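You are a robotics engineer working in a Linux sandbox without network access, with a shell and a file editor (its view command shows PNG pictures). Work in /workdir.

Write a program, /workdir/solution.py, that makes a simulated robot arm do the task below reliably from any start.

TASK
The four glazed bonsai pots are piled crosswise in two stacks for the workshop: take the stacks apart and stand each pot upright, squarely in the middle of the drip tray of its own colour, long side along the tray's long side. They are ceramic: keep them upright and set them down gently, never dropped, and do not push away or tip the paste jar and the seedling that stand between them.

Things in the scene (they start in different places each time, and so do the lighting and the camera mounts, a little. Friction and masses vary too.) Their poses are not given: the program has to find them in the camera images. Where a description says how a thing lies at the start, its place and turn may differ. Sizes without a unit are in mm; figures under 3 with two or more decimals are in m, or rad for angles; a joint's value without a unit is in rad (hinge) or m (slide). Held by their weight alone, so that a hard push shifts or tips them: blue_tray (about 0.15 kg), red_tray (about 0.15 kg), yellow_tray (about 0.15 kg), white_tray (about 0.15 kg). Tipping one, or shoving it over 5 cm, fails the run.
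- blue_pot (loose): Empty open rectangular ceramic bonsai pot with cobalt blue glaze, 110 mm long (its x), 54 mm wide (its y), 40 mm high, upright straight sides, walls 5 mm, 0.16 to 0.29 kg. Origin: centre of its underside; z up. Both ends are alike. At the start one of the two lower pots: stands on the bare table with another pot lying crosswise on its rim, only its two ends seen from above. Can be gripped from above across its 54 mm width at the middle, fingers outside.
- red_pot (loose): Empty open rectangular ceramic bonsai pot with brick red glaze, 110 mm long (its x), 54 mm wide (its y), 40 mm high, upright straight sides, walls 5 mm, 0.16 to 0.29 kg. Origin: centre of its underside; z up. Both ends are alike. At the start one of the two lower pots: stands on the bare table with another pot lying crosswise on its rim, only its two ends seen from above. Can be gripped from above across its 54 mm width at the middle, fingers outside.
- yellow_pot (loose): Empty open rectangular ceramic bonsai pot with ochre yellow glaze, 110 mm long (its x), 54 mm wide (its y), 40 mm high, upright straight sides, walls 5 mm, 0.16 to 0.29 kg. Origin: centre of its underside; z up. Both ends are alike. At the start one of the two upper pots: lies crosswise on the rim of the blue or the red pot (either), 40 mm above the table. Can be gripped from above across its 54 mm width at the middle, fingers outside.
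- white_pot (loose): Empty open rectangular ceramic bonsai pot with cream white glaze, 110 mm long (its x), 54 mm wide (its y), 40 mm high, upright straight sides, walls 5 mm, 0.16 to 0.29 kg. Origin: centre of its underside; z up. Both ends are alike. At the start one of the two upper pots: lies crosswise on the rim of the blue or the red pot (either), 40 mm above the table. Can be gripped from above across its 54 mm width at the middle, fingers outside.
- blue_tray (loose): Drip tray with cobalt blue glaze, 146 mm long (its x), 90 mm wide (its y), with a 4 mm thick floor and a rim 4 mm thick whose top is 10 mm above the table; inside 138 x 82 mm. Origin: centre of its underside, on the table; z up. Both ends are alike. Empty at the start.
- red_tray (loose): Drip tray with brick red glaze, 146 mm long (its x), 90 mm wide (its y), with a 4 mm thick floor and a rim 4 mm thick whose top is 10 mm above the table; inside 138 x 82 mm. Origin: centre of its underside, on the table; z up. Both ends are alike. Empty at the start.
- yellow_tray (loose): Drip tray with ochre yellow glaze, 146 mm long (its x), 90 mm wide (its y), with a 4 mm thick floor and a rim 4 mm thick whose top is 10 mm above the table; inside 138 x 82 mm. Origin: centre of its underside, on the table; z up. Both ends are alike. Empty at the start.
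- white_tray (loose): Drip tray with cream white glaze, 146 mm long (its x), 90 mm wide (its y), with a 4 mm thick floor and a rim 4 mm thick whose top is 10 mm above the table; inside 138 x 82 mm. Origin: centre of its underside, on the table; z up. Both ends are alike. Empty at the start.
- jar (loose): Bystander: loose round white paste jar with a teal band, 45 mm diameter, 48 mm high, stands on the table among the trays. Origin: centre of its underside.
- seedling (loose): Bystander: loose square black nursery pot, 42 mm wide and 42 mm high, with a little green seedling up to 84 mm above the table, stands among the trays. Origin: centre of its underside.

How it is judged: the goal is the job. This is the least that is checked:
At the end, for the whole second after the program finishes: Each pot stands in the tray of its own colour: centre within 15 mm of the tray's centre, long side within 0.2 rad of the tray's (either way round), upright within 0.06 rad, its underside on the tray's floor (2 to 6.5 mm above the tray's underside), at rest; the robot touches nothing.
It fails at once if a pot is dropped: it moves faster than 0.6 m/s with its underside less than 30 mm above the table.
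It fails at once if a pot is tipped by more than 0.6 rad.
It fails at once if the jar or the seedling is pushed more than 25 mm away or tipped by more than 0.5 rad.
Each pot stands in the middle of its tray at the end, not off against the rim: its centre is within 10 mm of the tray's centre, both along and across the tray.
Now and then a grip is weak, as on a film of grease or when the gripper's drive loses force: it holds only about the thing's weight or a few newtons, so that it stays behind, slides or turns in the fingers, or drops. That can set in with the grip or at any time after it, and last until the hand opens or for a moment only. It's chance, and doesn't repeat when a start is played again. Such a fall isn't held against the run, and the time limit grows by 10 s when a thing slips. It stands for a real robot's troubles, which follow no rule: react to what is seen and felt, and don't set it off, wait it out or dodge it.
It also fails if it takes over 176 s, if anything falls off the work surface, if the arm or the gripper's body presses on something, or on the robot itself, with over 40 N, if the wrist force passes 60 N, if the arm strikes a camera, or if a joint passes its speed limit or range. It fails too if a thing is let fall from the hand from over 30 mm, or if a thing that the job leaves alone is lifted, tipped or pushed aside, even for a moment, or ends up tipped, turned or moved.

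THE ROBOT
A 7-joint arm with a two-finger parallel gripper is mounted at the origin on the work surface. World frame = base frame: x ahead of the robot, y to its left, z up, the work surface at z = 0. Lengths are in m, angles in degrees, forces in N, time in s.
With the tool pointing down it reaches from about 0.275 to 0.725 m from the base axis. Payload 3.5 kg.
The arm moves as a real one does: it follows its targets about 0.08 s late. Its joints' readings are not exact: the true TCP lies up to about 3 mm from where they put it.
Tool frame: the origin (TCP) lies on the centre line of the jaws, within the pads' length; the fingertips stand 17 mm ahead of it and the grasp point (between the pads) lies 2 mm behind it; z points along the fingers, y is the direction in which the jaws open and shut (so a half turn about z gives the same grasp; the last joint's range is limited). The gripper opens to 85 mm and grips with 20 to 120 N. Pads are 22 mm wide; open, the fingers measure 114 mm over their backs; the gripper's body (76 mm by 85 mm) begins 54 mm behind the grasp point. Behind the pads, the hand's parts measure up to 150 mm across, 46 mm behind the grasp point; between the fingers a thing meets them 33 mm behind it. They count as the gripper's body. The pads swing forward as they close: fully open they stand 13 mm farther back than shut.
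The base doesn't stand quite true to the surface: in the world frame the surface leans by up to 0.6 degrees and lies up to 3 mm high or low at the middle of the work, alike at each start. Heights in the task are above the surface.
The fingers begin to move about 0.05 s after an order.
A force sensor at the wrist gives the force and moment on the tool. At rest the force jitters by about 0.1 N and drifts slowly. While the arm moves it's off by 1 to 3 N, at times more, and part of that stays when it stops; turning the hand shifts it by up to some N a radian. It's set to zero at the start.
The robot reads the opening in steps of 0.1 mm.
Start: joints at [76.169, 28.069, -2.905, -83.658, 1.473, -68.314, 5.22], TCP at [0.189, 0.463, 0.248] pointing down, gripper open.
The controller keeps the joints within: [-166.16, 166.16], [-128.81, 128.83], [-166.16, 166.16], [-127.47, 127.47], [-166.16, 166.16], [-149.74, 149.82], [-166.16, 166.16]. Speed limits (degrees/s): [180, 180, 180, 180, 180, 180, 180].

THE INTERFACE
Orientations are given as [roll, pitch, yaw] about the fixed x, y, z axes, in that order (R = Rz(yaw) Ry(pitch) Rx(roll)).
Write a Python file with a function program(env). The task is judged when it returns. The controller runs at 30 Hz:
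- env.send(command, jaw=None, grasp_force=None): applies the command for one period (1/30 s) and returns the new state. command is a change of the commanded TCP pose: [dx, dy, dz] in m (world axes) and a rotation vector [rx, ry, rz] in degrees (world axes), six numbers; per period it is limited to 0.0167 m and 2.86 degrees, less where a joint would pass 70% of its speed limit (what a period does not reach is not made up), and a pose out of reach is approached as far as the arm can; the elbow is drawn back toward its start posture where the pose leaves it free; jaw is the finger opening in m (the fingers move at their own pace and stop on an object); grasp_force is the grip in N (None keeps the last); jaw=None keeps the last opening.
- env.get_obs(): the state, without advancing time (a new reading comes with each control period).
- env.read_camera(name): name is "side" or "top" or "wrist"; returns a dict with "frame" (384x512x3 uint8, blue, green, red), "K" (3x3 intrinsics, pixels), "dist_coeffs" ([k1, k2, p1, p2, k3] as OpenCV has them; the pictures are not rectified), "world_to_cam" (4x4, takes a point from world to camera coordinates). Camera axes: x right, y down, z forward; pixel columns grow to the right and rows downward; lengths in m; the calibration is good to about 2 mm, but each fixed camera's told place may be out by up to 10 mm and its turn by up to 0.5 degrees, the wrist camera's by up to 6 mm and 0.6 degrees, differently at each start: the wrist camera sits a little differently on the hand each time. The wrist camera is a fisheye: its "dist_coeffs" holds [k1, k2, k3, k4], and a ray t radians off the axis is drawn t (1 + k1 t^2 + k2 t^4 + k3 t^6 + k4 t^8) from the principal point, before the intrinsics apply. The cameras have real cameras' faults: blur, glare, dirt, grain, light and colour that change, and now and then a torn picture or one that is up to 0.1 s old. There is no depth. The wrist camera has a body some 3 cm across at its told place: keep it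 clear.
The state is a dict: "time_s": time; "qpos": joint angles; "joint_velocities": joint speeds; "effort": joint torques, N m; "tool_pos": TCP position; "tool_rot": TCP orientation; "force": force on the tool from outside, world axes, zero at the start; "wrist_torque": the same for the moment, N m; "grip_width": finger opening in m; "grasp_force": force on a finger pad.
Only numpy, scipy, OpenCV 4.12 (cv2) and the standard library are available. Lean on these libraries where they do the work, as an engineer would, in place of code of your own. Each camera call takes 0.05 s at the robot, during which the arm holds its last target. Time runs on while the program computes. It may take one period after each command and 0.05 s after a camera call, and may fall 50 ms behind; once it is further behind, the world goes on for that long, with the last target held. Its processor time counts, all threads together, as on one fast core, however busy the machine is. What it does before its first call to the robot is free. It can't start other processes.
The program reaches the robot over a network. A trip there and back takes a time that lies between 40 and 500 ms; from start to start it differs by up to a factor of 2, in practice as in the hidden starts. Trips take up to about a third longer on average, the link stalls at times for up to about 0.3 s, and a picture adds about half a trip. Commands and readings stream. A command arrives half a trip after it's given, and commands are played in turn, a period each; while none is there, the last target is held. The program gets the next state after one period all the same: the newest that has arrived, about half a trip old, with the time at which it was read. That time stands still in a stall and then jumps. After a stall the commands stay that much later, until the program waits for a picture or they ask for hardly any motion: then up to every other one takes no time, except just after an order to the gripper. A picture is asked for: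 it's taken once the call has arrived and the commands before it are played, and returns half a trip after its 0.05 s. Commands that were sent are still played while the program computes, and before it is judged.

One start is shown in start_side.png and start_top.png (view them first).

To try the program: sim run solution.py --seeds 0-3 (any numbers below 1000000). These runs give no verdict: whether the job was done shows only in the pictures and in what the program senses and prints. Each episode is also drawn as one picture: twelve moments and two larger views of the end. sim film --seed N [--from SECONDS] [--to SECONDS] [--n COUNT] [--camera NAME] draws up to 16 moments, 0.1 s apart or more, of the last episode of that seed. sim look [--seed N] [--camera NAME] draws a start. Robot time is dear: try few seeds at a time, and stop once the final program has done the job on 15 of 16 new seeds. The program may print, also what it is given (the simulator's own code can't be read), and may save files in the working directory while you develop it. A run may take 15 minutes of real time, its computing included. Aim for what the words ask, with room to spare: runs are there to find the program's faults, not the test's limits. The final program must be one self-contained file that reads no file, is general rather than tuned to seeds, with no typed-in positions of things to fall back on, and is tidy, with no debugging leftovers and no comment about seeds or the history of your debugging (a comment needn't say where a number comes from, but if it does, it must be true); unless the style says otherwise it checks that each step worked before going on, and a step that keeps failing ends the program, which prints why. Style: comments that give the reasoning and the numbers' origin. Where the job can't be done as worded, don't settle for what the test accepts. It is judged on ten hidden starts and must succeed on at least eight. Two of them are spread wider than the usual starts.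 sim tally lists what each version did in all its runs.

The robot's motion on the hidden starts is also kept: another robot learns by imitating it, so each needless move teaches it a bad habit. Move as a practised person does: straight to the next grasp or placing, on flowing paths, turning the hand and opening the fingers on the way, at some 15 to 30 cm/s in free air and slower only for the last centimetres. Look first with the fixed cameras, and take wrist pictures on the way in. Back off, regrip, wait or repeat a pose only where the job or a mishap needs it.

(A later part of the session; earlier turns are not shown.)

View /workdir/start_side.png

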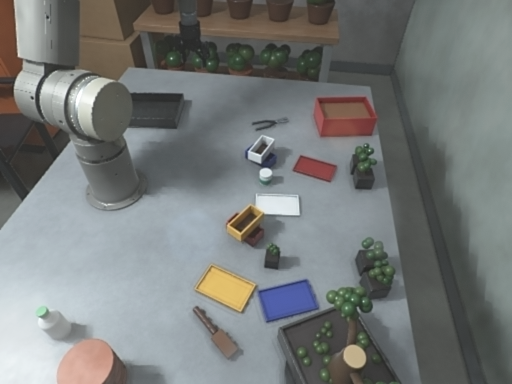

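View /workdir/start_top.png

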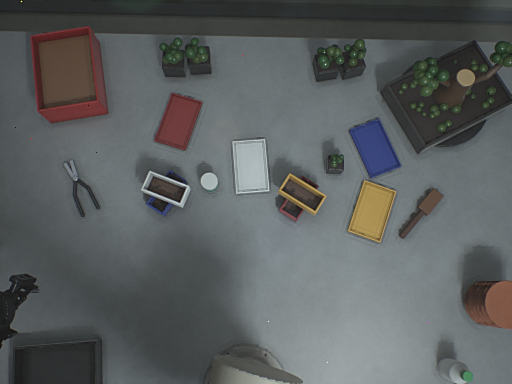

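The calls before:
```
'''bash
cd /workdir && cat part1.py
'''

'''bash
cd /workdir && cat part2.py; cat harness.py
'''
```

```text
"""Take two crosswise stacks of bonsai pots apart and stand each pot in its own tray.

The top camera gives the layout.  Its told pose may put things 20 mm out, twice the
tolerance, so one wrist picture is taken on the way in to each pot and each tray.  The
edges seen in all pictures feed one Kalman filter over the things' poses, the cameras'
pose errors and the lean of the base.  Each pot is set down by touch.

Lengths are in m and angles in rad.  Poses are 4x4 matrices, in the frame of the table
top unless said otherwise.  A twist is [move, turn] along a pose's own axes.
"""
import itertools
from collections import namedtuple

import cv2
import numpy as np
from scipy.linalg import block_diag
from scipy.spatial.transform import Rotation, Slerp

cv2.setNumThreads(1)  # the time of all threads counts, so more of them gain nothing

# ---------------------------------------------------------------- the things (task text)

Box = namedtuple("Box", "pose half top")  # origin in the middle of the underside

UPPER, LOWER = ("yellow", "white"), ("blue", "red")
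COLOURS = UPPER + LOWER
POT_HALF, POT_TOP, POT_WALL = np.array([0.055, 0.027]), 0.040, 0.005
TRAY_HALF, TRAY_TOP, TRAY_FLOOR = np.array([0.073, 0.045]), 0.010, 0.004
# Half width and height.  The seedling's turn is not measured, so its square gets 4 mm more.
BYSTANDERS = {"jar": (0.0225, 0.048), "seedling": (0.025, 0.084)}
POTS = [colour + " pot" for colour in COLOURS]
TRAYS = [colour + " tray" for colour in COLOURS]


class GiveUp(Exception):
    """A step keeps failing; the message says which."""


class Slipped(Exception):
    """The pot has left the fingers."""


class Bumped(Exception):
    """The hand or its pot met something on the way."""


def size_of(name):
    return (POT_HALF, POT_TOP) if name in POTS else (TRAY_HALF, TRAY_TOP)


def tray_of(pot):
    return pot.replace("pot", "tray")


# ---------------------------------------------------------------- geometry

inv = np.linalg.inv


def pose(position=(0, 0, 0), turn=(0, 0, 0)):
    matrix = np.eye(4)
    matrix[:3, :3] = cv2.Rodrigues(np.array(turn, float))[0]
    matrix[:3, 3] = position
    return matrix


def twist(matrix):
    return np.r_[matrix[:3, 3], Rotation.from_matrix(matrix[:3, :3]).as_rotvec()]


def nudged(matrix, by):
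    return matrix @ pose(by[:3], by[3:])


def apply(matrix, points):
    return points @ matrix[:3, :3].T + matrix[:3, 3]


def adjoint(matrix):
    """Turns a twist of the frame `matrix` into a twist of the frame it is given in."""
    rot = matrix[:3, :3]
    return np.block([[rot, np.cross(matrix[:3, 3], rot.T).T], [np.zeros((3, 3)), rot]])


def yaw_of(matrix):
    return np.arctan2(matrix[1, 0], matrix[0, 0])


def tilt_of(matrix):
    return np.arccos(min(1.0, abs(matrix[2, 2])))


def wrap(angle, period=2 * np.pi):
    return (angle + period / 2) % period - period / 2


def spread(move, height, tilt, yaw):
    """Covariance of a twist, from its standard deviations."""
    return np.diag(np.square([move, move, height, tilt, tilt, yaw]))


def side_gap(box, points):
    """Distance of points from a box's footprint; negative inside."""
    out = np.abs(apply(inv(box.pose), points)[..., :2]) - box.half
    return np.linalg.norm(np.maximum(out, 0), axis=-1) + np.minimum(out.max(-1), 0)


def corners_of(half, height=0.0):
    return np.array([[x * half[0], y * half[1], height] for x in (-1, 1) for y in (-1, 1)])


def top_of(box):
    return apply(box.pose, corners_of(box.half, box.top))[:, 2].max()


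def hides(box, eye, points):
    """Which of the points the box hides from the eye (slab test along each sight line)."""
    local = inv(box.pose)
    start = apply(local, eye)
    ray = apply(local, points) - start + 1e-12
    a, b = (np.r_[-box.half, 0] - start) / ray, (np.r_[box.half, box.top] - start) / ray
    enter, leave = np.minimum(a, b).max(1), np.maximum(a, b).min(1)
    return (enter < leave) & (enter < 1) & (leave > 0)


def hand_boxes(opening):
    """The hand as boxes in the tool frame, after the task's figures for the gripper."""
    pad = opening / 2
    # The tips stand 17 mm ahead of the TCP when shut and 13 mm less when open, on an arc.
    tip = 0.017 - 0.013 * (opening / 0.085) ** 2.5
    # Half x, from y, to y, from z, to z.  The body tapers, as the wrist camera shows.
    parts = [(0.038, -0.043, 0.043, -0.30, -0.100), (0.012, -0.043, 0.043, -0.100, -0.056)]
    for side in (-1, 1):
        for half_x, near, far, back, front in (
                (0.012, pad, pad + 0.0145, tip - 0.042, tip),  # finger
                (0.014, pad, pad + 0.0325, tip - 0.060, tip - 0.042),  # knuckle
                (0.020, pad - 0.004, pad + 0.035, -0.100, tip - 0.060)):  # links
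            parts.append((half_x, side * near, side * far, back, front))
    return [Box(pose((0, (y0 + y1) / 2, z0)), np.array([x, abs(y1 - y0) / 2]), z1 - z0)
            for x, y0, y1, z0, z1 in parts]


# ---------------------------------------------------------------- pictures

class Picture:
    """One camera frame, with a map per glaze that is high where that glaze shows."""

    def __init__(self, camera, data):
        self.camera = camera
        self.told = inv(data["world_to_cam"])
        self.K = np.array(data["K"], float)
        self.distortion = np.array(data["dist_coeffs"], float)
        image = cv2.GaussianBlur(data["frame"].astype(np.float32), (0, 0), 0.7)
        # When overexposed, a pale glaze and the table differ only in the last few levels
        # below 255, so those are stretched.
        image -= 25 * np.log(1 - image / 258)
        # The upper middle of every view is mostly grey table: it sets white and exposure.
        table = image[80:220:3, 150:360:3].reshape(-1, 3) + 1
        level = table.mean(1, keepdims=True)
        image /= np.median(table / level, axis=0) * np.median(level)
        b, g, r = cv2.split(image)
        self.brightness = np.maximum(np.maximum(b, g), r)
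        self.maps = {
            "blue": b - np.maximum(r, g),
            "red": r - g - np.abs(g - b),
            "yellow": np.minimum(r, g) - b,
            "white": np.minimum(np.minimum(b, g), r),
            "green": g - np.maximum(r, b),
        }

    def project(self, points):
        """Pixels of points in the camera frame, and their derivatives by the points."""
        points, zero = np.ascontiguousarray(points.reshape(-1, 1, 3)), np.zeros(3)
        if self.camera == "wrist":
            pixels, slopes = cv2.fisheye.projectPoints(points, zero, zero, self.K, self.distortion)
            return pixels[:, 0], slopes[:, 11:14].reshape(-1, 2, 3)
        pixels, slopes = cv2.projectPoints(points, zero, zero, self.K, self.distortion)
        return pixels[:, 0], slopes[:, 3:6].reshape(-1, 2, 3)

    def likeness(self, colour):
        """A glaze's map made independent of the light: about 1 on it, 0 on the table."""
        if colour == "white":
            return np.log(self.maps[colour] + 0.25)
        return np.clip(2.5 * self.maps[colour] / (self.brightness + 0.25), 0, 1)


def sample(image, pixels):
    return cv2.remap(image, pixels.astype(np.float32), None, cv2.INTER_LINEAR,
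                     borderMode=cv2.BORDER_REPLICATE)


# ---------------------------------------------------------------- finding things anywhere

CELL = 0.004  # of the plan views; finer than the 5 mm rim that marks a pot


class PlanView:
    """A picture laid onto a level rectangle, where a thing has its true size and shape."""

    def __init__(self, picture, camera_pose, centre, half, height):
        x, y = np.meshgrid(*(np.arange(c - h, c + h, CELL) for c, h in zip(centre, half)),
                           indexing="ij")
        self.points = np.dstack([x, y, np.full_like(x, height)])
        local = apply(inv(camera_pose), self.points)
        self.pixels = picture.project(local)[0].reshape(*x.shape, 2)
        # The arm reaches from 0.275 to 0.725 m; 40 mm more allow for the camera's error.
        self.allowed = (np.abs(np.hypot(x, y) - 0.5) < 0.265) & (local[..., 2] > 0.05)

    def keep_off(self, boxes, gap):
        for box in boxes:
            self.allowed &= side_gap(box, self.points) > gap

    def peaks(self, image, shape, count, yaws=np.arange(18) * np.pi / 18):
        """The best places for a shape, 40 mm apart or more, as (score, x, y, yaw)."""
        plan = sample(image, self.pixels)
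        scores = np.array([cv2.filter2D(plan, -1, template(shape, yaw)) for yaw in yaws])
        # A disc must stand out on all sides, unlike a gap between two dark things.
        best = np.sort(scores, axis=0)[:3].mean(0) if shape == "disc" else scores.max(0)
        best = np.where(self.allowed, best, -np.inf)
        found = []
        while len(found) < count and np.isfinite(best.max()):
            at = np.unravel_index(best.argmax(), best.shape)
            found.append((best[at], *self.points[at][:2], yaws[scores[:, at[0], at[1]].argmax()]))
            best[np.linalg.norm(self.points - self.points[at], axis=-1) < 0.04] = -np.inf
        return found


def template(shape, yaw):
    """Weights that give the mean on a shape's glaze less the mean beside it."""
    x, y = np.mgrid[-24:25, -24:25] * CELL
    along, across = x * np.cos(yaw) + y * np.sin(yaw), y * np.cos(yaw) - x * np.sin(yaw)
    half = TRAY_HALF if shape == "tray" else POT_HALF
    out = np.maximum(np.abs(along) - half[0], np.abs(across) - half[1])
    part = 1.0
    if shape == "ends":  # the middle of a lower pot is under the upper one
        part = np.abs(along) > POT_HALF[1]
    if shape == "disc":  # only the sector that faces `yaw`
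        out = np.hypot(x, y) - BYSTANDERS["jar"][0]
        part = along > np.abs(across)

    def band(inner, outer):
        cover = part * np.clip(np.minimum(out - inner, outer - out) / CELL + 0.5, 0, 1)
        return cover / cover.sum()

    if shape in ("tray", "disc"):
        return np.float32(band(-0.016, -0.001) - band(0.001, 0.010))
    return np.float32(band(-POT_WALL, 0) - (band(0.002, 0.009) + band(-0.03, -0.012)) / 2)


# ---------------------------------------------------------------- fitting edges

def outline(name):
    """Points on the edges of the glaze: position, direction, the way off the glaze, edge."""
    half, top = size_of(name)
    loops = [(half, top, 1), (half, 0.0, 1)]
    if name in POTS:  # inside the rim, and round the unglazed floor
        loops += [(half - POT_WALL, top, -1), (half - POT_WALL, POT_WALL, -1)]
    rows, axes = [], np.eye(3)
    for edge, ((size, z, way), axis, side) in enumerate(itertools.product(loops, (0, 1), (-1, 1))):
        reach = size[1 - axis] - 0.005  # corners are blurred, so stay off them
        for along in np.linspace(-reach, reach, round(reach / 0.003)):
            point = side * size[axis] * axes[axis] + along * axes[1 - axis] + z * axes[2]
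            rows.append((point, axes[1 - axis], way * side * axes[axis], edge))
    return [np.array(column) for column in zip(*rows)]


OUTLINES = {name: outline(name) for name in POTS + TRAYS}
Fit = namedtuple("Fit", "pose slopes errors support score seen")


def clear_edges(picture, name, placed, surroundings):
    """Which outline points are in view and have the glaze on one side only.

    An edge with glaze on both sides comes and goes with the light.  `placed` and the
    surroundings (what hides the thing, what lies behind it in its glaze) are in the camera frame.
    """
    points, _, away, edge = OUTLINES[name]
    half, top = size_of(name)
    occluders, backdrop = surroundings
    eye, local = inv(placed)[:3, 3], apply(placed, points)

    def sight_is_inside(height):
        at = points + (eye - points) * ((height - points[:, 2:]) / (eye[2] - points[:, 2:]))
        return (np.abs(at[:, :2]) < half - POT_WALL).all(1)

    loop = edge // 4  # outer rim, foot, inner rim, floor
    facing = ((eye - points) * away).sum(1) > 0
    # A shaded white wall is as grey as the table, so there the rim is the bound, not the foot.
    foot = facing & ("white" not in name)
    visible = np.choose(loop, [~foot, foot, sight_is_inside(POT_WALL), sight_is_inside(top)])
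    for box in backdrop:
        visible &= (loop > 1) | ~hides(box, np.zeros(3), 10 * local)
    # Beyond 70 degrees off its axis the fisheye squeezes things too much.
    visible &= local[:, 2] > np.cos(np.radians(70)) * np.linalg.norm(local, axis=1)
    visible &= (np.abs(picture.project(local)[0] - (256, 192)) < (250, 186)).all(1)
    for box in occluders:
        visible &= ~hides(box, np.zeros(3), local)
    return visible


def edge_profiles(picture, name, placed, visible, reach):
    """Fall of the glaze map across each edge point, in half pixel steps out to `reach`.

    Also returns by how many pixels each point moves across its edge per unit of twist.
    """
    points, direction, away, _ = (column[visible] for column in OUTLINES[name])
    pixels, slopes = picture.project(apply(placed, points))
    slopes = slopes @ placed[:3, :3]
    normal = np.einsum("nij,nj->ni", slopes, direction)[:, ::-1] * (1, -1)
    normal /= np.linalg.norm(normal, axis=1, keepdims=True)
    normal *= np.where(np.einsum("ni,nij,nj->n", normal, slopes, away) < 0, -1, 1)[:, None]
    across = np.einsum("ni,nij->nj", normal, slopes)
    steps = np.arange(-2 * reach - 2, 2 * reach + 3) / 2
    values = sample(picture.maps[name.split()[0]], pixels[:, None] + steps[:, None] * normal[:, None])
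    return values[:, :-4] - values[:, 4:], np.c_[across, np.cross(points, across)]


def fit_edges(picture, name, placed, covariance, surroundings):
    """Fits a thing's pose in the camera frame to the picture; None if too little shows."""
    rng = np.random.default_rng(0)
    start, root, offset = placed, np.linalg.cholesky(covariance + 1e-10 * np.eye(6)), np.zeros(6)
    # Poses are tried by the thousand, in units of their uncertainty, and the one with most
    # edge under it is kept: random ones, then a sweep along each axis, since the ends and the
    # sides can be matched apart.  Strength saturates, so one glaring edge cannot outvote all.
    axes = root / np.linalg.norm(root, axis=1, keepdims=True)
    sweeps = [np.linspace(-4, 4, 121)[:, None] * axes[k] for k in (1, 0, 5, 2, 4)]
    reach = 30
    for scale in (1.3, 0.6, 0.25):
        visible = clear_edges(picture, name, placed, surroundings)
        if visible.sum() < 12:
            return None
        fall, slopes = edge_profiles(picture, name, placed, visible, reach)
        contrast = max(np.median(fall.max(1)), 0.02)
        strength = np.tanh(1.5 * fall / contrast)
        moves, sampled_at = root.T @ slopes.T, offset
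        for draws in [scale * np.vstack([np.zeros(6), rng.standard_normal((1000, 6))])] + sweeps:
            tried = offset + draws
            index = np.clip(np.rint(2 * ((tried - sampled_at) @ moves + reach)), 0, 4 * reach)
            score = strength[np.arange(len(fall)), index.astype(int)].mean(1)
            offset = tried[np.argmax(score - 0.003 * np.square(tried).sum(1))]
        placed = nudged(start, root @ offset)

    # Then Gauss-Newton steps onto the nearest edge, found to a fraction of a pixel.
    visible = clear_edges(picture, name, placed, surroundings)
    if visible.sum() < 12:
        return None
    edge, rows, reach = OUTLINES[name][3][visible], np.arange(visible.sum()), 2
    for tolerance in (1.5, 1.0, 0.8):
        fall, slopes = edge_profiles(picture, name, placed, visible, reach)
        peak = fall[:, 1:-1].argmax(1) + 1
        before, height, after = (fall[rows, peak + k] for k in (-1, 0, 1))
        found = (height >= np.maximum(before, after)) & (height > max(0.15 * contrast, 0.03))
        vertex = (after - before) / np.maximum(2 * (2 * height - before - after), 1e-6)
        errors = np.where(found, (peak + vertex) / 2 - reach, 0)
        # Blur and shading shift a whole edge alike, so however many points it has, an
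        # edge counts as three readings, each good to 0.6 pixels.
        weight = found * np.minimum(2 * height / contrast, 1) / (1 + (errors / tolerance) ** 2)
        weight = np.sqrt(weight * 3 / np.maximum(np.bincount(edge)[edge], 6)) / 0.6
        matched = found & (np.abs(errors) < 1.2)
        slopes, errors = slopes * weight[:, None], errors * weight
        white = slopes @ root
        step = np.linalg.solve(white.T @ white + np.eye(6), white.T @ errors - offset)
        offset, errors = offset + step, errors - white @ step
        placed = nudged(start, root @ offset)
    # Both the ends and the sides must match, or the thing may have slid along the others.
    # Where either is out of sight, the fit gets a mark that is neither good nor bad.
    groups = [matched[edge // 2 % 2 == axis] for axis in (0, 1)]
    support = np.sqrt(np.prod([group.mean() if len(group) > 4 else 0.8 for group in groups]))
    score = np.tanh(2.5 * fall[:, 2 * reach] / contrast).mean()
    return Fit(placed, slopes, errors, support, score, len(rows))


# ---------------------------------------------------------------- the scene filter

SUPPORT = 0.5  # share of a thing's visible outline that must lie on edges in the picture
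# The base leans alike at each start.  This roll and pitch were fitted to the heights at
# which the robot picked pots up and set them down; most of those agreed within 0.3 mm.
LEAN = pose(turn=(-0.0027, -0.0031, 0))
# The lean and the arm's height are therefore held tightly.  Other errors are taken as about
# half the task's bounds; the fixed cameras' in full, as they also soak up lens faults.
CALIBRATION = {
    "base": spread(0, 0.002, 0.0007, 0),
    "top": spread(0.010, 0.010, 0.009, 0.009),
    "side": spread(0.010, 0.010, 0.009, 0.009),
    "wrist": spread(0.0035, 0.0035, 0.006, 0.006),
    "arm": spread(0.0012, 0.0004, 0.002, 0.002),
}
STANDING = spread(0.005, 0.0003, 0.003, 0.06)  # flat on its support, roughly located
FALLEN = spread(0.006, 0.006, 0.10, 0.08)  # perhaps propped on something
# A pot in the fingers can slide along the pads and swing about the line between them, 28 mm
# above its underside.  The brief slips that were measured slid 2 to 7 mm and hardly swung.
ABOUT_PADS = adjoint(pose((0, 0, 0.028)))
SLIPPED = ABOUT_PADS @ np.diag(np.square([0.003, 0, 0.003, 0, 0.04, 0])) @ ABOUT_PADS.T


class Scene:
    """Extended Kalman filter over a set of poses, each with a twist as its error.

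    "base" is the robot's world on the table, a camera's name its error, "arm" the error of
    the TCP reading at the latest wrist picture.  A held pot's pose is in the tool frame.
    """

    def __init__(self, mount):
        names = list(CALIBRATION) + POTS + TRAYS
        self.poses = {name: np.eye(4) for name in names}
        self.poses["base"] = LEAN
        self.slot = {name: slice(6 * i, 6 * i + 6) for i, name in enumerate(names)}
        self.covariance = block_diag(*(CALIBRATION.get(name, STANDING) for name in names))
        self.mount = mount  # told pose of the wrist camera in the tool frame
        self.tool = np.eye(4)  # TCP as read by the robot, in its world
        self.opening = 0.085
        self.held = None
        self.known = set()
        self.bystanders = {}  # name: the top camera's told pose, and its sight line to it
        self.unlocated_top = 0.0  # height of the tallest thing whose place is in doubt

    def chain(self, links):
        """Multiplies out names and fixed poses; also gives the result's twist per state."""
        total, slopes = np.eye(4), np.zeros((6, len(self.covariance)))
        for link in links:
            total = total @ (self.poses[link] if isinstance(link, str) else link)
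            if isinstance(link, str):
                slopes[:, self.slot[link]] += adjoint(total)
        return total, adjoint(inv(total)) @ slopes

    def tool_links(self):
        return ["base", self.tool, "arm"]

    def camera_links(self, picture):
        if picture.camera == "wrist":
            return self.tool_links() + [self.mount, "wrist"]
        return ["base", picture.told, picture.camera]

    def links(self, name):
        return self.tool_links() + [name] if name == self.held else [name]

    def reset(self, name, matrix, covariance):
        slot = self.slot[name]
        self.poses[name] = matrix
        self.covariance[slot, :] = self.covariance[:, slot] = 0
        self.covariance[slot, slot] = covariance

    def loosen(self, name, covariance):
        self.covariance[self.slot[name], self.slot[name]] += covariance

    def arm_moved(self, tool):
        self.tool = tool
        self.reset("arm", np.eye(4), CALIBRATION["arm"])

    def update(self, slopes, errors):
        """Takes in readings `errors = slopes @ state error`, each of unit variance."""
        shared = self.covariance @ slopes.T
        gain = np.linalg.solve(slopes @ shared + np.eye(len(errors)), shared.T).T
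        self.covariance -= gain @ shared.T
        self.covariance = (self.covariance + self.covariance.T) / 2
        change = gain @ errors
        for name, slot in self.slot.items():
            self.poses[name] = nudged(self.poses[name], change[slot])

    def heights(self, name, points):
        """Heights of points of a thing above the table, and their slopes by the state."""
        matrix, slopes = self.chain(self.links(name))
        up = np.tile(matrix[2, :3], (len(points), 1))
        return apply(matrix, points)[:, 2], np.c_[up, np.cross(points, up)] @ slopes

    def feel(self, name, points, heights, error):
        """Takes in that points of a thing are at these heights."""
        expected, slopes = self.heights(name, points)
        self.update(slopes / error, (heights - expected) / error)

    def boxes(self, without=()):
        """Everything that stands on the table."""
        boxes = [Box(self.poses[name], *size_of(name)) for name in sorted(self.known)
                 if name != self.held and name not in without]
        for name, (told, sight) in self.bystanders.items():
            camera = self.poses["base"] @ told @ self.poses["top"]
            ray = camera[:3, :3] @ sight
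            x, y, _ = camera[:3, 3] + ray * (BYSTANDERS["jar"][1] - camera[2, 3]) / ray[2]
            half, top = BYSTANDERS[name]
            boxes.append(Box(pose((x, y, 0)), np.array([half, half]), top))
        return boxes

    def surroundings(self, picture, name):
        """What may hide a thing, and a pot's own tray, as boxes in the camera frame."""
        tool = self.chain(self.tool_links())[0]
        occluders = self.boxes(TRAYS + [name])
        occluders += [box._replace(pose=tool @ box.pose) for box in hand_boxes(self.opening)]
        if self.held not in (None, name):
            occluders.append(Box(tool @ self.poses[self.held], POT_HALF, POT_TOP))
        backdrop = []
        if name in POTS and tray_of(name) in self.known:
            backdrop.append(Box(self.poses[tray_of(name)], TRAY_HALF, TRAY_TOP))
        to_camera = inv(self.chain(self.camera_links(picture))[0])
        # All are taken 3 mm wider, against blur and error.
        return [[Box(to_camera @ box.pose, box.half + 0.003, box.top) for box in boxes]
                for boxes in (occluders, backdrop)]

    def expect(self, picture, name):
        """A thing's pose in the camera frame, and that pose's twist per state."""
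        camera, camera_slopes = self.chain(self.camera_links(picture))
        thing, thing_slopes = self.chain(self.links(name))
        placed = inv(camera) @ thing
        return placed, thing_slopes - adjoint(inv(placed)) @ camera_slopes

    def doubt_across(self, name):
        """Standard deviation of a thing's place along the line that the jaws close on."""
        tool, tool_slopes = self.chain(self.tool_links())
        thing, thing_slopes = self.chain([name])
        slopes = (adjoint(inv(tool) @ thing) @ thing_slopes - tool_slopes)[1]
        return np.sqrt(slopes @ self.covariance @ slopes)

    def fit(self, picture, name, slack=0.0):
        placed, slopes = self.expect(picture, name)
        covariance = slopes @ self.covariance @ slopes.T + slack
        return fit_edges(picture, name, placed, covariance, self.surroundings(picture, name))

    def measure(self, picture, name, slack=None):
        """Updates the filter from a thing's edges.  True if seen, None if out of view.

        `slack` is how the thing may have moved unnoticed.  It is searched that widely, but
        what was known of it is let go only if the picture contradicts it.
        """
        fit = self.fit(picture, name, 0.0 if slack is None else slack)
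        if fit is None:
            return None
        if fit.support < SUPPORT:
            return False
        placed, slopes = self.expect(picture, name)
        basis, factor = np.linalg.qr(fit.slopes)
        errors = basis.T @ fit.errors + factor @ twist(inv(placed) @ fit.pose)
        slopes = factor @ slopes
        surprise = errors @ np.linalg.solve(slopes @ self.covariance @ slopes.T + np.eye(6), errors)
        if surprise > 22:  # chi-square of six degrees of freedom, one in a thousand
            if slack is None:
                return False
            self.loosen(name, slack)
        self.update(slopes, errors)
        return True

    def choose(self, picture, name, guesses, covariance, support):
        """Of rough poses of a thing, the one that fits best; None if none fits."""
        camera = self.chain(self.camera_links(picture))[0]
        parent = inv(camera) @ self.chain(self.links(name)[:-1])[0]
        around = self.surroundings(picture, name)
        fits = [fit_edges(picture, name, parent @ guess, covariance, around) for guess in guesses]
        fits = [fit for fit in fits if fit and fit.support > support and fit.seen > 20]
        return inv(parent) @ max(fits, key=lambda fit: fit.score).pose if fits else None


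def survey(scene, picture):
    """Finds the whole layout in a picture from the top camera; False if something lacks."""
    scene.known, scene.bystanders = set(), {}
    work = ((0.48, 0.0), (0.34, 0.50))  # centre and half size of the table that the arm serves

    def place(name, x, y, z, yaw):
        # The camera's own error comes on top of the search's.
        scene.reset(name, pose((x, y, z), (0, 0, yaw)), STANDING + spread(0.01, 0, 0, 0))
        scene.known.add(name)

    for names, shape, z in ((POTS[:2], "pot", POT_TOP), (TRAYS, "tray", 0.0)):
        view = PlanView(picture, picture.told, *work, z + size_of(names[0])[1])
        for name in names:
            view.keep_off(scene.boxes(), 0.02)
            peaks = view.peaks(picture.likeness(name.split()[0]), shape, 3)
            guesses = [pose((x, y, z), (0, 0, yaw)) for score, x, y, yaw in peaks
                       if score > 0.4 * peaks[0][0]]
            # From up here a rim is 2 pixels wide, so less is asked; the wrist will check.
            found = scene.choose(picture, name, guesses, STANDING, SUPPORT / 2)
            if found is None:
                return False
            place(name, *found[:2, 3], z, yaw_of(found))

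    # Little shows of a lower pot, so it is sought only crosswise under each upper one.
    ends = {}
    for upper in POTS[:2]:
        above = scene.poses[upper]
        view = PlanView(picture, picture.told, above[:2, 3], (0.1, 0.1), POT_TOP)
        view.allowed = np.linalg.norm(view.points - above[:3, 3], axis=-1) < 0.03
        yaws = yaw_of(above) + np.pi / 2 + np.linspace(-0.6, 0.6, 13)
        for lower in POTS[2:]:
            ends[upper, lower] = view.peaks(picture.likeness(lower.split()[0]), "ends", 1, yaws)[0]
    pairings = [list(zip(POTS[:2], lowers)) for lowers in itertools.permutations(POTS[2:])]
    for upper, lower in max(pairings, key=lambda pairs: sum(ends[pair][0] for pair in pairs)):
        _, x, y, yaw = ends[upper, lower]
        place(lower, x, y, 0.0, yaw)

    # The jar is a white disc and the seedling a green one, both about 48 mm up.  If either
    # has a close runner-up, it may really stand anywhere, and all paths are kept high.
    view = PlanView(picture, picture.told, *work, BYSTANDERS["jar"][1])
    view.keep_off(scene.boxes(), 0.015)
    for name, colour in (("jar", "white"), ("seedling", "green")):
        best, second = view.peaks(picture.likeness(colour), "disc", 2, np.arange(8) * np.pi / 4)
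        spot = np.array([*best[1:3], BYSTANDERS["jar"][1]])
        scene.bystanders[name] = (picture.told, apply(inv(picture.told), spot))
        if second[0] > 0.7 * best[0]:
            scene.unlocated_top = max(scene.unlocated_top, BYSTANDERS[name][1])

    for name in TRAYS + POTS:
        scene.measure(picture, name)
    return True
```

```text


# ---------------------------------------------------------------- paths

RATE = 30  # commands a second
SPEED, CLIMB = 0.26, 0.18  # across and up or down: together about 0.3 m/s at most
CLOSING_IN = 0.10  # over the last 5 cm to a grasp or a placing
TURN_SPEED = np.radians(75)  # the controller allows 86 degrees a second
EASE = 14  # periods to get up to speed: about 1 m/s^2, which keeps the arm on its path
DOWN = pose(turn=(np.pi, 0, 0))  # tool pointing down, its x along the thing's x
HALF_TURN = pose(turn=(0, 0, np.pi))
YAW_RANGE = np.radians(130)  # either side of the arm's bearing; the last joint has 166
GRID = np.array(list(itertools.product((-1, 0, 1), repeat=2)))


def hand_points(opening, held=None):
    """Points on the lowest faces of the hand and of its pot, in the tool frame."""
    points = [apply(box.pose, np.c_[GRID * box.half, np.full(9, box.top)])
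              for box in hand_boxes(opening)]
    if held is not None:
        points += [apply(held, np.c_[GRID * POT_HALF * (x, 1), np.zeros(9)]) for x in (1, 0.5)]
    return np.vstack(points)


def clearance(tool, points, boxes):
    """Least gap between the hand's points and the boxes."""
    points = apply(tool, points)
    return min((np.maximum(side_gap(box, points), points[:, 2] - top_of(box)).min()
                for box in boxes), default=np.inf)


def heights_needed(tools, points, boxes, margin, floor=0.0):
    """For each tool pose, the TCP height at which it passes `margin` over everything."""
    placed = np.einsum("nij,pj->npi", tools[:, :3, :3], points) + tools[:, None, :3, 3]
    below = np.full(placed.shape[:2], floor)
    for box in boxes:
        below = np.maximum(below, (side_gap(box, placed) < margin) * top_of(box))
    return tools[:, 2, 3] + (below + margin - placed[..., 2]).max(1)


def progress(seconds):
    """From 0 to 1, a value a period: steady for `seconds`, with soft ends added."""
    speed = np.convolve(np.ones(int(seconds * RATE) + 1), np.hanning(EASE + 2)[1:-1])
    return np.cumsum(speed) / speed.sum()


def wrist_yaw(tool):
    """The hand's yaw, counted from the arm's bearing so that it follows the last joint."""
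    bearing = np.arctan2(tool[1, 3], tool[0, 3])
    return bearing + wrap(yaw_of(tool) - bearing)


def least_turn(start, goals):
    """Of equivalent tool poses, the one in the wrist's range with the least turn to it."""
    in_range = [goal for goal in goals
                if abs(wrist_yaw(goal) - np.arctan2(goal[1, 3], goal[0, 3])) < YAW_RANGE]
    return min(in_range or goals, key=lambda goal: abs(wrist_yaw(goal) - wrist_yaw(start)))


def plan(start, goal, points, boxes, margin, floor, descent):
    """Tool poses, one a period: a rise, a crossing and a descent blended into one arc.

    The three overlap as far as the things below allow, so the hand leaves and enters a
    tight place vertically and cuts the corners everywhere else.
    """
    yaws = np.array([wrist_yaw(start), wrist_yaw(goal)])
    leans = Rotation.from_euler("z", -yaws[:, None]) * Rotation.from_matrix(
        [start[:3, :3], goal[:3, :3]])
    shift = goal[:2, 3] - start[:2, 3]
    angle = abs(yaws[1] - yaws[0]) + (leans[0].inv() * leans[1]).magnitude()
    share = np.r_[0, progress(max(np.linalg.norm(shift) / SPEED, angle / TURN_SPEED))]
    share = np.minimum(share, 1)
    line = np.tile(np.eye(4), (len(share), 1, 1))
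    line[:, :3, :3] = (Rotation.from_euler("z", np.interp(share, (0, 1), yaws)[:, None])
                       * Slerp((0, 1), leans)(share)).as_matrix()
    line[:, :2, 3] = start[:2, 3] + share[:, None] * shift
    # Bow outward where the straight line would come near the inner limit of the reach.
    radius = np.linalg.norm(line[:, :2, 3], axis=1)
    bow = max(0.0, min(0.30, radius[0], radius[-1]) - radius.min())
    line[:, :2, 3] *= (1 + bow * np.sin(np.pi * share) / radius)[:, None]

    # Within 1.5 mm of either end the hand is as good as still, and may be low.
    sweep = np.linalg.norm(shift) + angle * POT_HALF[0]
    needed = heights_needed(line, points, boxes, margin, floor)
    needed[np.minimum(share, 1 - share) * sweep < 0.0015] = -np.inf
    top = max(start[2, 3], goal[2, 3], needed.max())
    rise, fall = top - start[2, 3], top - goal[2, 3]
    up, down = progress(rise / CLIMB), progress(fall / descent)

    def timed(crossing_from, descent_from):
        ticks = np.arange(max(crossing_from + len(line), descent_from + len(down), len(up)))
        index = np.clip(ticks - crossing_from, 0, len(line) - 1)
        z = (start[2, 3] + rise * np.interp(ticks, np.arange(len(up)), up)
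             - fall * np.interp(ticks - descent_from, np.arange(len(down)), down, left=0))
        return index, z, (z > needed[index] - 1e-4).all()

    late = len(up) + len(line)
    crossing_from = next(k for k in range(late) if timed(k, 2 * late)[2])
    earliest = max(0, crossing_from + len(line) - len(down))
    index, z, _ = next(t for t in (timed(crossing_from, k) for k in itertools.count(earliest)) if t[2])
    path = line[index]
    path[:, 2, 3] = z
    return path


# ---------------------------------------------------------------- the robot

# The least that the gripper offers.  It is seven times a pot's weight, and it lets a pot
# slide up in the pads rather than be pressed hard if it meets its tray early.
GRIP_FORCE = 20.0
SHUT = 0.035  # ordered opening when gripping: short of the 54 mm pot, so that a loss shows
BUMP = 15.0  # N; motion alone changes the reading by up to about half of that


class Robot:
    """Streams poses given in the robot's world, and watches the readings meanwhile."""

    def __init__(self, env):
        self.env = env
        self.state = env.get_obs()
        self.target = self.tool()
        self.free_force = np.zeros(3)  # the reading when last at rest in free air
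        self.delays = []  # what pictures took: about as long as a command takes to be felt

    def tool(self):
        turn = Rotation.from_euler("xyz", self.state["tool_rot"], degrees=True)
        return pose(self.state["tool_pos"], turn.as_rotvec())

    def step(self, target, jaw=None):
        turn = Rotation.from_matrix(target[:3, :3] @ self.target[:3, :3].T)
        command = np.r_[target[:3, 3] - self.target[:3, 3], turn.as_rotvec(degrees=True)]
        self.state = self.env.send(command, jaw=jaw, grasp_force=None if jaw is None else GRIP_FORCE)
        self.target = target

    def hold(self, periods, jaw=None):
        for period in range(periods):
            self.step(self.target, None if period else jaw)

    def has_pot(self):
        return abs(self.state["grip_width"] - 2 * POT_HALF[1]) < 0.005

    def follow(self, path, holding, jaw=None):
        """Plays a path.  The opening `jaw` is ordered halfway, clear of the last pot."""
        pushed = 0
        for i, target in enumerate(path):
            self.step(target, jaw if i == len(path) // 2 else None)
            # The first readings still show the grip or touch-down that came before.
            under_way = np.linalg.norm(self.state["tool_pos"] - path[0][:3, 3]) > 0.005
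            force = np.linalg.norm(self.state["force"] - self.free_force)
            pushed = pushed + 1 if under_way and force > BUMP else 0
            if pushed == 2:
                self.back_off(0.005)
                raise Bumped
            if holding and not self.has_pot():
                lost_at = self.tool()
                for ahead in np.cumsum(np.linspace(0.9, 0, 8)):  # brake along the path
                    k, part = divmod(min(i + ahead, len(path) - 1), 1)
                    here, there = path[int(k)], path[min(int(k) + 1, len(path) - 1)]
                    self.step(nudged(here, part * twist(inv(here) @ there)))
                raise Slipped(lost_at)

    def back_off(self, height):
        """Takes back the commands that ran ahead of the reading, and rises by `height`."""
        goal = pose((0, 0, height)) @ self.tool()
        start, way = self.target, twist(inv(self.target) @ goal)
        periods = int(max(np.linalg.norm(way[:3]) / 0.012, np.linalg.norm(way[3:]) / 0.04)) + 1
        for k in range(1, periods + 1):
            self.step(nudged(start, way * k / periods))

    def grip(self):
        """Shuts the fingers; True once they press firmly on something as wide as a pot."""
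        self.hold(1, SHUT)
        on_pot = 0
        for _ in range(int(1.5 * RATE)):  # 0.3 s to shut, and the slowest link with a stall
            self.hold(1)
            on_pot += self.has_pot()
            if self.has_pot() and self.state["grasp_force"] > 0.9 * GRIP_FORCE:
                return True
            if on_pot > 12:  # the force is up within 3 periods; the rest allows for a stall
                break
        return False

    def touch_down(self, expected, lowest, settle):
        """Sinks until the pot bears on something; returns the TCP height there, or None.

        The arm is stiff, about 20 N/mm as measured, and a touch is known only a round trip
        later.  So in that time it sinks 2.2 mm at most, and 1.1 mm near the expected height,
        and it waits whenever the readings stall.  A pot that may hang askew is sunk up to
        `settle` more, so that it turns level in the pads.
        """
        delay = np.clip(np.median(self.delays), 0.22, 0.8)
        forces, times, touched = [], [-1.0, -1.0], None
        while self.state["tool_pos"][2] > lowest and self.target[2, 3] > lowest - 0.005:
            height, force = self.state["tool_pos"][2], self.state["force"][2]
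            if not self.has_pot():
                raise Slipped(self.tool())
            load = force - np.median(forces[-15:] or [force])
            # Near the tray 2.5 N is a touch, which even a weak grip can give; creeping in
            # free air gives about 1 N.  Higher up the arm still shakes from braking.
            if touched is None and load > np.interp(height - expected, (0.003, 0.012), (2.5, 7.5)):
                touched, lowest = height, height - settle
            if touched is None:
                forces.append(force)
            elif not settle or load > 10:  # turning in the pads takes about 7 N
                break
            times.append(self.state["time_s"])
            sink = np.interp(self.target[2, 3] - expected, (0.001, 0.004), (0.0011, 0.0022))
            self.step(pose((0, 0, -sink / delay / RATE * (times[-1] > times[-3]))) @ self.target)
        return touched

    def picture(self, camera):
        asked = self.env.get_obs()["time_s"]
        data = self.env.read_camera(camera)
        self.state = self.env.get_obs()
        self.delays.append(self.state["time_s"] - asked)
        self.free_force = np.array(self.state["force"])
        # Commands are relative, and what the controller cannot reach is not made up.  So the
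        # count is drawn toward the reading: by half if the gap may be just the arm settling.
        lag = twist(inv(self.target) @ self.tool())
        settling = np.linalg.norm(lag[:3]) < 0.005 and np.linalg.norm(lag[3:]) < 0.03
        self.target = nudged(self.target, lag / 2 if settling else lag)
        return Picture(camera, data)


# ---------------------------------------------------------------- the job

Grasp = namedtuple("Grasp", "shift height opening")
# With the TCP 28 mm up a pot's side, the pads cover 25 mm of it above its centre of mass
# and the tips stay 9 mm over the tray's rim.  The other grasps are for tight places.
GRASPS = [Grasp(*values) for values in itertools.product(
    (0.0, -0.012, 0.012, -0.024, 0.024), (0.028, 0.034, 0.040), (0.080, 0.072, 0.066))]
RELEASE = 0.066  # opening that frees a pot, with 6 mm on each side
ROOM = 0.010  # gap wanted between the hand and a neighbour
HOVER = 0.050  # height over a grasp or placing from which the wrist camera sees it well
HOME = 0.007  # off-centre distance accepted, of the 10 mm allowed
ENDS = np.array([[-POT_HALF[0], 0, 0], [POT_HALF[0], 0, 0]])  # of a pot's underside
TRIES = 6  # grasps of one pot before giving up


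def grasp_pose(pot, grasp):
    return pot @ pose((grasp.shift, 0, grasp.height)) @ DOWN


def seat_of(tray):
    return tray @ pose((0, 0, TRAY_FLOOR))


def room_for(grasp, pot, tray, boxes):
    """Least gap to the neighbours when a pot is picked and placed with this grasp."""
    held = inv(grasp_pose(np.eye(4), grasp))
    seats = [seat_of(tray)] + [seat_of(tray) @ HALF_TURN] * bool(grasp.shift)
    if grasp.shift and max(np.hypot(*grasp_pose(at, grasp)[:2, 3]) for at in [pot] + seats) > 0.72:
        return -np.inf  # gripping off the middle would take the arm to the end of its reach
    return min(ROOM, clearance(grasp_pose(pot, grasp), hand_points(grasp.opening), boxes),
               *(clearance(grasp_pose(seat, grasp), hand_points(RELEASE, held), boxes)
                 for seat in seats))


class Job:
    def __init__(self, env):
        self.robot = Robot(env)
        wrist = self.robot.picture("wrist")
        self.scene = Scene(inv(self.robot.tool()) @ wrist.told)
        self.scene.tool = self.robot.tool()
        self.unchecked = set()  # pots set down and not seen since

    # ---- moving and looking

    def hand(self):
        """The pose that the hand has been sent to."""
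        return self.scene.poses["base"] @ self.robot.target @ self.scene.poses["arm"]

    def points(self):
        scene = self.scene
        return hand_points(scene.opening, scene.poses[scene.held] if scene.held else None)

    def move(self, goal, margin, jaw=None, floor=0.0, descent=CLOSING_IN):
        scene = self.scene
        path = plan(self.hand(), goal, self.points(), scene.boxes(), margin, floor, descent)
        path = inv(scene.poses["base"]) @ path @ inv(scene.poses["arm"])
        scene.opening = jaw or scene.opening
        self.robot.follow(path, scene.held, jaw)

    def hover(self, goal, jaw=None):
        """Travels to above a pose, low but clear of everything, and comes to rest."""
        scene = self.scene
        # A carried pot gets the 25 mm more by which it can slide before it leaves the pads.
        margin = 0.030 if scene.held else 0.020
        floor = scene.unlocated_top
        goal = pose((0, 0, HOVER)) @ goal
        goal[2, 3] = max(goal[2, 3],
                         heights_needed(goal[None], self.points(), scene.boxes(), margin, floor)[0])
        self.move(goal, margin, jaw, floor, CLIMB)
        self.robot.hold(3)  # the arm lags by 0.08 s and a picture may be 0.1 s old

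    def look(self, camera):
        picture = self.robot.picture(camera)
        if camera == "wrist":
            self.scene.arm_moved(picture.told @ inv(self.scene.mount))
        return picture

    def look_around(self, picture, done):
        """Measures what else stands near: that calibrates, and checks pots set down before."""
        scene = self.scene
        for name in TRAYS + POTS:
            near = np.linalg.norm(scene.poses[name][:2, 3] - scene.tool[:2, 3]) < 0.3
            if (name in scene.known and name not in done and (near or picture.camera != "wrist")
< truncated lines 308-320 >
...aw in view.peaks(image, name.split()[1], 2)]
        covariance = FALLEN if name in POTS else STANDING
        found = scene.choose(picture, name, guesses, covariance, SUPPORT + 0.1)
        if found is None:
            return False
        scene.reset(name, found, covariance)
        scene.known.add(name)
        scene.measure(picture, name)
        # A pot that seems to lie about flat on the table, a tray or a pot does lie flat.
        feet = corners_of(POT_HALF)
        level = max([0.0] + [top_of(box) if box.top > TRAY_TOP else TRAY_FLOOR
                             for box in scene.boxes([name]) if side_gap(box, found[:3, 3]) < 0])
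        if name in POTS and np.abs(scene.heights(name, feet)[0] - level).max() < 0.005:
            scene.feel(name, feet, level, 0.0005)
        return True

    def see(self, name, picture):
        """Measures a thing on the table, searching for it and changing camera if need be."""
        scene = self.scene
        pictures = [picture]
        for camera in ("wrist", "top", "side", None):  # the wrist again: a picture may be torn
            if name in scene.known:
                if scene.measure(pictures[-1], name, STANDING):
                    return True
            elif self.search(pictures[-1], name):
                return True
            if camera:
                pictures.append(self.look(camera))
        return name in scene.known and any(self.search(picture, name) for picture in pictures[1:])

    def see_held(self, picture):
        """Measures how the pot sits in the fingers."""
        scene, pot = self.scene, self.scene.held
        before = scene.poses[pot]
        if scene.measure(picture, pot, SLIPPED):
            change = twist(inv(before) @ scene.poses[pot])
            if np.linalg.norm(change[:3]) < 0.007 and abs(change[4]) < 0.08:
                return True
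        # It has shifted far.  A shaded inner wall can then pass for the floor, so the fit is
        # started from a range of slides and swings.
        guesses = [pose((0, 0, slide)) @ pose(turn=(0, swing, 0)) @ before
                   for slide in (0.003, 0.012) for swing in np.linspace(-0.5, 0.5, 9)]
        found = scene.choose(picture, pot, guesses, 2 * SLIPPED, SUPPORT)
        if found is None:
            return False
        scene.poses[pot] = found
        scene.loosen(pot, 2 * SLIPPED)
        return scene.measure(picture, pot)

    # ---- deciding

    def is_home(self, pot):
        """Whether a pot is squarely in the middle of its tray: on its floor, unless held."""
        scene = self.scene
        off = inv(seat_of(scene.poses[tray_of(pot)])) @ scene.chain(scene.links(pot))[0]
        return (pot in scene.known and np.abs(off[:2, 3]).max() < HOME
                and abs(wrap(yaw_of(off), np.pi)) < 0.1 and tilt_of(off) < 0.05
                and (pot == scene.held or abs(off[2, 3]) < 0.004))

    def next_pot(self, pots):
        """First pot of the order with the shortest empty trips and room at every step."""
        scene = self.scene

        def cost(order):
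            poses, at, total = dict(scene.poses), self.hand()[:2, 3], 0.0
            for pot in order:
                others = [Box(poses[name], POT_HALF, POT_TOP) for name in POTS if name != pot]
                if any(side_gap(box, poses[pot][:3, 3]) < 0.02
                       and box.pose[2, 3] > poses[pot][2, 3] + POT_TOP / 2 for box in others):
                    return np.inf  # another pot lies on it
                tray = poses[tray_of(pot)]
                room = room_for(GRASPS[0], poses[pot], tray, others + bystanders)
                # A millimetre of missing room is worth a detour of 10 cm.
                total += np.linalg.norm(poses[pot][:2, 3] - at) + 100 * (ROOM - room)
                poses[pot], at = seat_of(tray), tray[:2, 3]
            return total

        bystanders = scene.boxes(POTS + TRAYS)
        return min(itertools.permutations(pots), key=cost)[0]

    def choose_grasp(self, pot):
        """The plainest grasp that leaves room, and the tool pose for it."""
        scene = self.scene
        boxes, best = scene.boxes(TRAYS + [pot]), (-np.inf, None)
        for grasp in GRASPS:
            # Gripped off its middle a pot swings if the grip weakens, so that is a last resort.
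            if grasp.shift and best[0] > ROOM / 2:
                break
            room = room_for(grasp, scene.poses[pot], scene.poses[tray_of(pot)], boxes)
            if room > best[0] + 0.002:
                best = (room, grasp)
            if best[0] > ROOM - 0.002:
                break
        tool = grasp_pose(scene.poses[pot], best[1])
        return least_turn(self.hand(), [tool, tool @ HALF_TURN]), best[1].opening

    def placing(self, pot):
        """The tool pose that seats the pot in its tray, however it sits in the fingers."""
        seat, held = seat_of(self.scene.poses[tray_of(pot)]), inv(self.scene.poses[pot])
        return least_turn(self.hand(), [seat @ held, seat @ HALF_TURN @ held])

    # ---- picking and placing

    def approach(self, pot):
        """Brings the open hand over a pot and measures the pot from there."""
        scene = self.scene
        for _ in range(4):
            self.hover(*self.choose_grasp(pot))
            picture = self.look("wrist")
            seen = self.see(pot, picture)
            self.look_around(picture, [pot])
            # The fixed cameras alone may leave more doubt than the open fingers allow.
            if not seen or scene.doubt_across(pot) > 0.005:
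                scene.known.discard(pot)
                scene.poses[pot] = pose((0, 0, 0.03)) @ scene.poses[pot]  # look from higher up
                continue
            self.unchecked.discard(pot)
            if tilt_of(scene.poses[pot]) > 0.6:
                raise GiveUp(f"the {pot} has tipped over and cannot be gripped from above")
            if np.linalg.norm(scene.poses[pot][:2, 3] - self.hand()[:2, 3]) < 0.06:
                return
        raise GiveUp(f"the {pot} cannot be found")

    def pick(self, pot):
        """Goes down from the hover and grips; False if the fingers find no firm hold."""
        scene, robot = self.scene, self.robot
        tool, opening = self.choose_grasp(pot)
        if opening != scene.opening:
            scene.opening = opening
            robot.hold(1, opening)
        self.move(tool, 0.010)
        tries = 0
        while not robot.grip():
            weak, tries = robot.has_pot(), tries + 1
            robot.hold(8, opening)
            if not weak or tries == 2:  # a weak grip is worth one more try from here
                return False
        # The pads centre and square the pot.  Its height at this moment is well known,
        # which ties its place in the hand to the table for setting it down later.
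        scene.tool = robot.tool()
        tool = scene.chain(scene.tool_links())[0]
        if scene.poses[pot][:3, 0] @ tool[:3, 0] < 0:
            scene.poses[pot] = scene.poses[pot] @ HALF_TURN
        heights, slopes = scene.heights(pot, ENDS)
        error = 0.0003 + np.sqrt(np.diag(slopes @ scene.covariance @ slopes.T).max())
        held = inv(tool) @ scene.poses[pot]
        swing = np.arctan2(-held[2, 0], held[0, 0])
        scene.reset(pot, pose(held[:3, 3] * (1, 0, 1), (0, swing, 0)) @ DOWN,
                    np.diag(np.square([0.003, 0.0005, 0.005, 0.008, 0.03, 0.008])))
        scene.held, scene.opening = pot, 2 * POT_HALF[1]
        scene.feel(pot, ENDS, heights, error)
        return True

    def set_down(self, pot, gripped):
        """Lowers the pot from the hover until it stands; True if it stands in its place.

        `gripped` is the pot's pose in the hand before it was lifted.
        """
        scene, robot = self.scene, self.robot
        slopes = scene.heights(pot, ENDS)[1]
        covariance = slopes @ scene.covariance @ slopes.T
        doubt = np.sqrt(covariance.diagonal().max())
        askew = np.sqrt(covariance.trace() - 2 * covariance[0, 1])  # one end against the other
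        # Feeling starts high enough for a slip on the way down, too late to be reacted to.
        # A pot that seems to have risen in the fingers is not trusted to have done so.
        gap = 0.005 + 3 * doubt + max(0.0, gripped[2, 3] - scene.poses[pot][2, 3])
        self.move(pose((0, 0, gap)) @ self.placing(pot), 0.008)
        start = robot.target[2, 3]
        touched = robot.touch_down(start - gap + doubt, start - gap - 2 * doubt - 0.004,
                                   2 * askew * (askew > 0.002))
        scene.tool = robot.tool()
        robot.back_off(0.0)
        return touched is not None and touched < start + 0.002 and self.is_home(pot)

    def place(self, pot):
        scene, robot = self.scene, self.robot
        gripped, squeeze = scene.poses[pot], robot.state["grasp_force"]
        for _ in range(4):
            self.hover(self.placing(pot))
            picture = self.look("wrist")
            if not robot.has_pot():
                raise Slipped(robot.tool())
            # A firm grip keeps its force to about 1 N.  After a brief slip it is 4 to 8 N up.
            if abs(robot.state["grasp_force"] - squeeze) > 2.5:
                squeeze = robot.state["grasp_force"]
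                scene.poses[pot] = pose((0, 0, 0.005)) @ scene.poses[pot]
                scene.loosen(pot, SLIPPED / 2)
            if not self.see_held(picture):
                continue
            if not self.see(tray_of(pot), picture):
                print(f"{pot}: its tray does not show now, going by earlier pictures")
            self.look_around(picture, [pot, tray_of(pot)])
            try:
                if self.set_down(pot, gripped):
                    break
            except Bumped:
                pass
            print(f"{pot}: did not touch down as expected, looking again")
        else:
            raise GiveUp(f"the {pot} cannot be set down in its tray")
        robot.hold(5, RELEASE)  # 0.05 s for the fingers to start, 0.1 s to open
        stands = scene.chain(scene.links(pot))[0]
        scene.held, scene.opening = None, RELEASE
        scene.reset(pot, pose((*stands[:2, 3], TRAY_FLOOR), (0, 0, yaw_of(stands))),
                    spread(0.002, 0.0003, 0.003, 0.02))
        self.unchecked.add(pot)

    def transfer(self, pot):
        """One try at taking a pot to its tray.  Whether it is there is judged afterwards."""
        scene = self.scene
        try:
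            self.approach(pot)
            if self.is_home(pot):
                return
            if self.pick(pot):
                self.place(pot)
            else:
                print(f"{pot}: no firm grip")
        except Slipped as slip:
            # Look for it under where it left the fingers, from a height that clears it
            # even if it has landed on another pot.
            print(f"{pot}: slipped out of the fingers")
            lost_at = scene.poses["base"] @ slip.args[0]
            scene.held = None
            scene.known.discard(pot)
            scene.poses[pot] = pose((*lost_at[:2, 3], POT_TOP + 0.01), (0, 0, yaw_of(lost_at)))
        except Bumped:
            if scene.held:
                raise GiveUp(f"the {pot} struck something unseen while it was carried")
            print(f"{pot}: the hand met something on the way in")

    def final_check(self):
        """Lifts the hand off the pot just placed, and looks at those not yet seen in place."""
        if self.unchecked:
            self.hover(self.hand())
        for camera in ("wrist", "top", "side"):
            if self.unchecked:
                self.look_around(self.look(camera), [])

    def run(self):
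        scene = self.scene
        if not any(survey(scene, self.look("top")) for _ in range(4)):
            raise GiveUp("the top camera does not show two stacks and four trays")
        self.look_around(self.look("side"), [])
        tries = dict.fromkeys(POTS, 0)
        while pots := [pot for pot in POTS if not self.is_home(pot)]:
            lost = [pot for pot in pots if pot not in scene.known]
            pot = lost[0] if lost else self.next_pot(pots)
            tries[pot] += 1
            if tries[pot] > TRIES:
                raise GiveUp(f"the {pot} is not in its tray after {TRIES} tries")
            self.transfer(pot)
            if all(map(self.is_home, POTS)):
                self.final_check()
        print("All four pots stand in their trays."
              + "".join(f" The {pot} was felt into place but not seen there." for pot in self.unchecked))


def program(env):
    try:
        Job(env).run()
    except GiveUp as reason:
        print(f"Stopped: {reason}.")


import pickle as _pk, time as _t
class _Env:
    def __init__(s,e): s.e=e;s.log=[];s.pics=[];s.calls=[]
    def send(s,c,**k):
        o=s.e.send(c,**k);s.log.append((np.array(c),k,o));s.calls.append(('s',o));return o
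    def get_obs(s):
        o=s.e.get_obs();s.calls.append(('o',o));return o
    def read_camera(s,n):
        c=s.e.read_camera(n);s.pics.append(dict(c,name=n,k=len(s.log)));s.calls.append(('c',c));return c
AUDIT=True
_L=[]
def _wrap(cls,name,fmt):
    f=getattr(cls,name)
    def g(self,*a,**k):
        r=f(self,*a,**k);m=fmt(self,r,*a,**k)
        if m:_L.append(m)
        return r
    setattr(cls,name,g)
_mm=lambda v:np.round(np.array(v)*1000,1).tolist()
_sd=Job.set_down
def _f(j,n,g):
    r=_sd(j,n,g);s=j.scene;x,sl=s.heights(n,np.zeros((1,3)))
    print(' %s %s t=%.1f touch z=%s sd=%s held=%s'%(n,r,_E.log[-1][2]['time_s'],_mm(x),_mm(np.sqrt(sl@s.covariance@sl.T)[0]),_mm(twist(s.poses[n]@DOWN)[[0,2,4]])));return r
Job.set_down=_f
def program(env):
    global _E
    _E=e=_Env(env);job=None;_t0=_t.time_ns()
    try:
        try:
            job=Job(e);job.run()
        except GiveUp as r: print('Stopped',r)
        s=job.scene;print(' T=%.1f pics=%d'%(e.log[-1][2]['time_s'],len(e.pics)),'unloc',s.unlocated_top,'base',_mm(twist(s.poses['base'])[2:5]),'wrist',_mm(twist(s.poses['wrist'])))
        print(' final',[(_mm((inv(s.poses[tray_of(p)])@s.poses[p])[:2,3]*np.sign(s.poses[tray_of(p)][0,0]))) for p in POTS])
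        _pk.dump(dict(log=e.log,pics=e.pics,calls=e.calls),open('data/r_%d.pkl'%_t0,'wb'));print(' file',_t0);_t0=0
        if AUDIT and not s.held:
            job.move(pose((.19,.46,.25),(0,0,.7))@DOWN,.03,descent=.2);job.robot.hold(3);s.tool=job.robot.tool();p=job.robot.picture('top');out=[]
            for n in POTS:
                r=[]
                for m in (n,tray_of(n)):
                    pl=s.expect(p,m)[0];f=fit_edges(p,m,pl,spread(.006,.0002,.002,.08),s.surroundings(p,m));r.append(f)
                if all(r):
                    o=inv(r[1].pose)@r[0].pose;out.append((_mm(o[:2,3]*np.sign(s.poses[tray_of(n)][0,0])),round(float(wrap(yaw_of(o),np.pi)),2),round(float(r[0].support),1)))
            print(' AUDIT',out)
    finally:
        if _t0:_pk.dump(dict(log=e.log,pics=e.pics,calls=e.calls),open('data/r_%d.pkl'%_t0,'wb'));print(' file',_t0)
```

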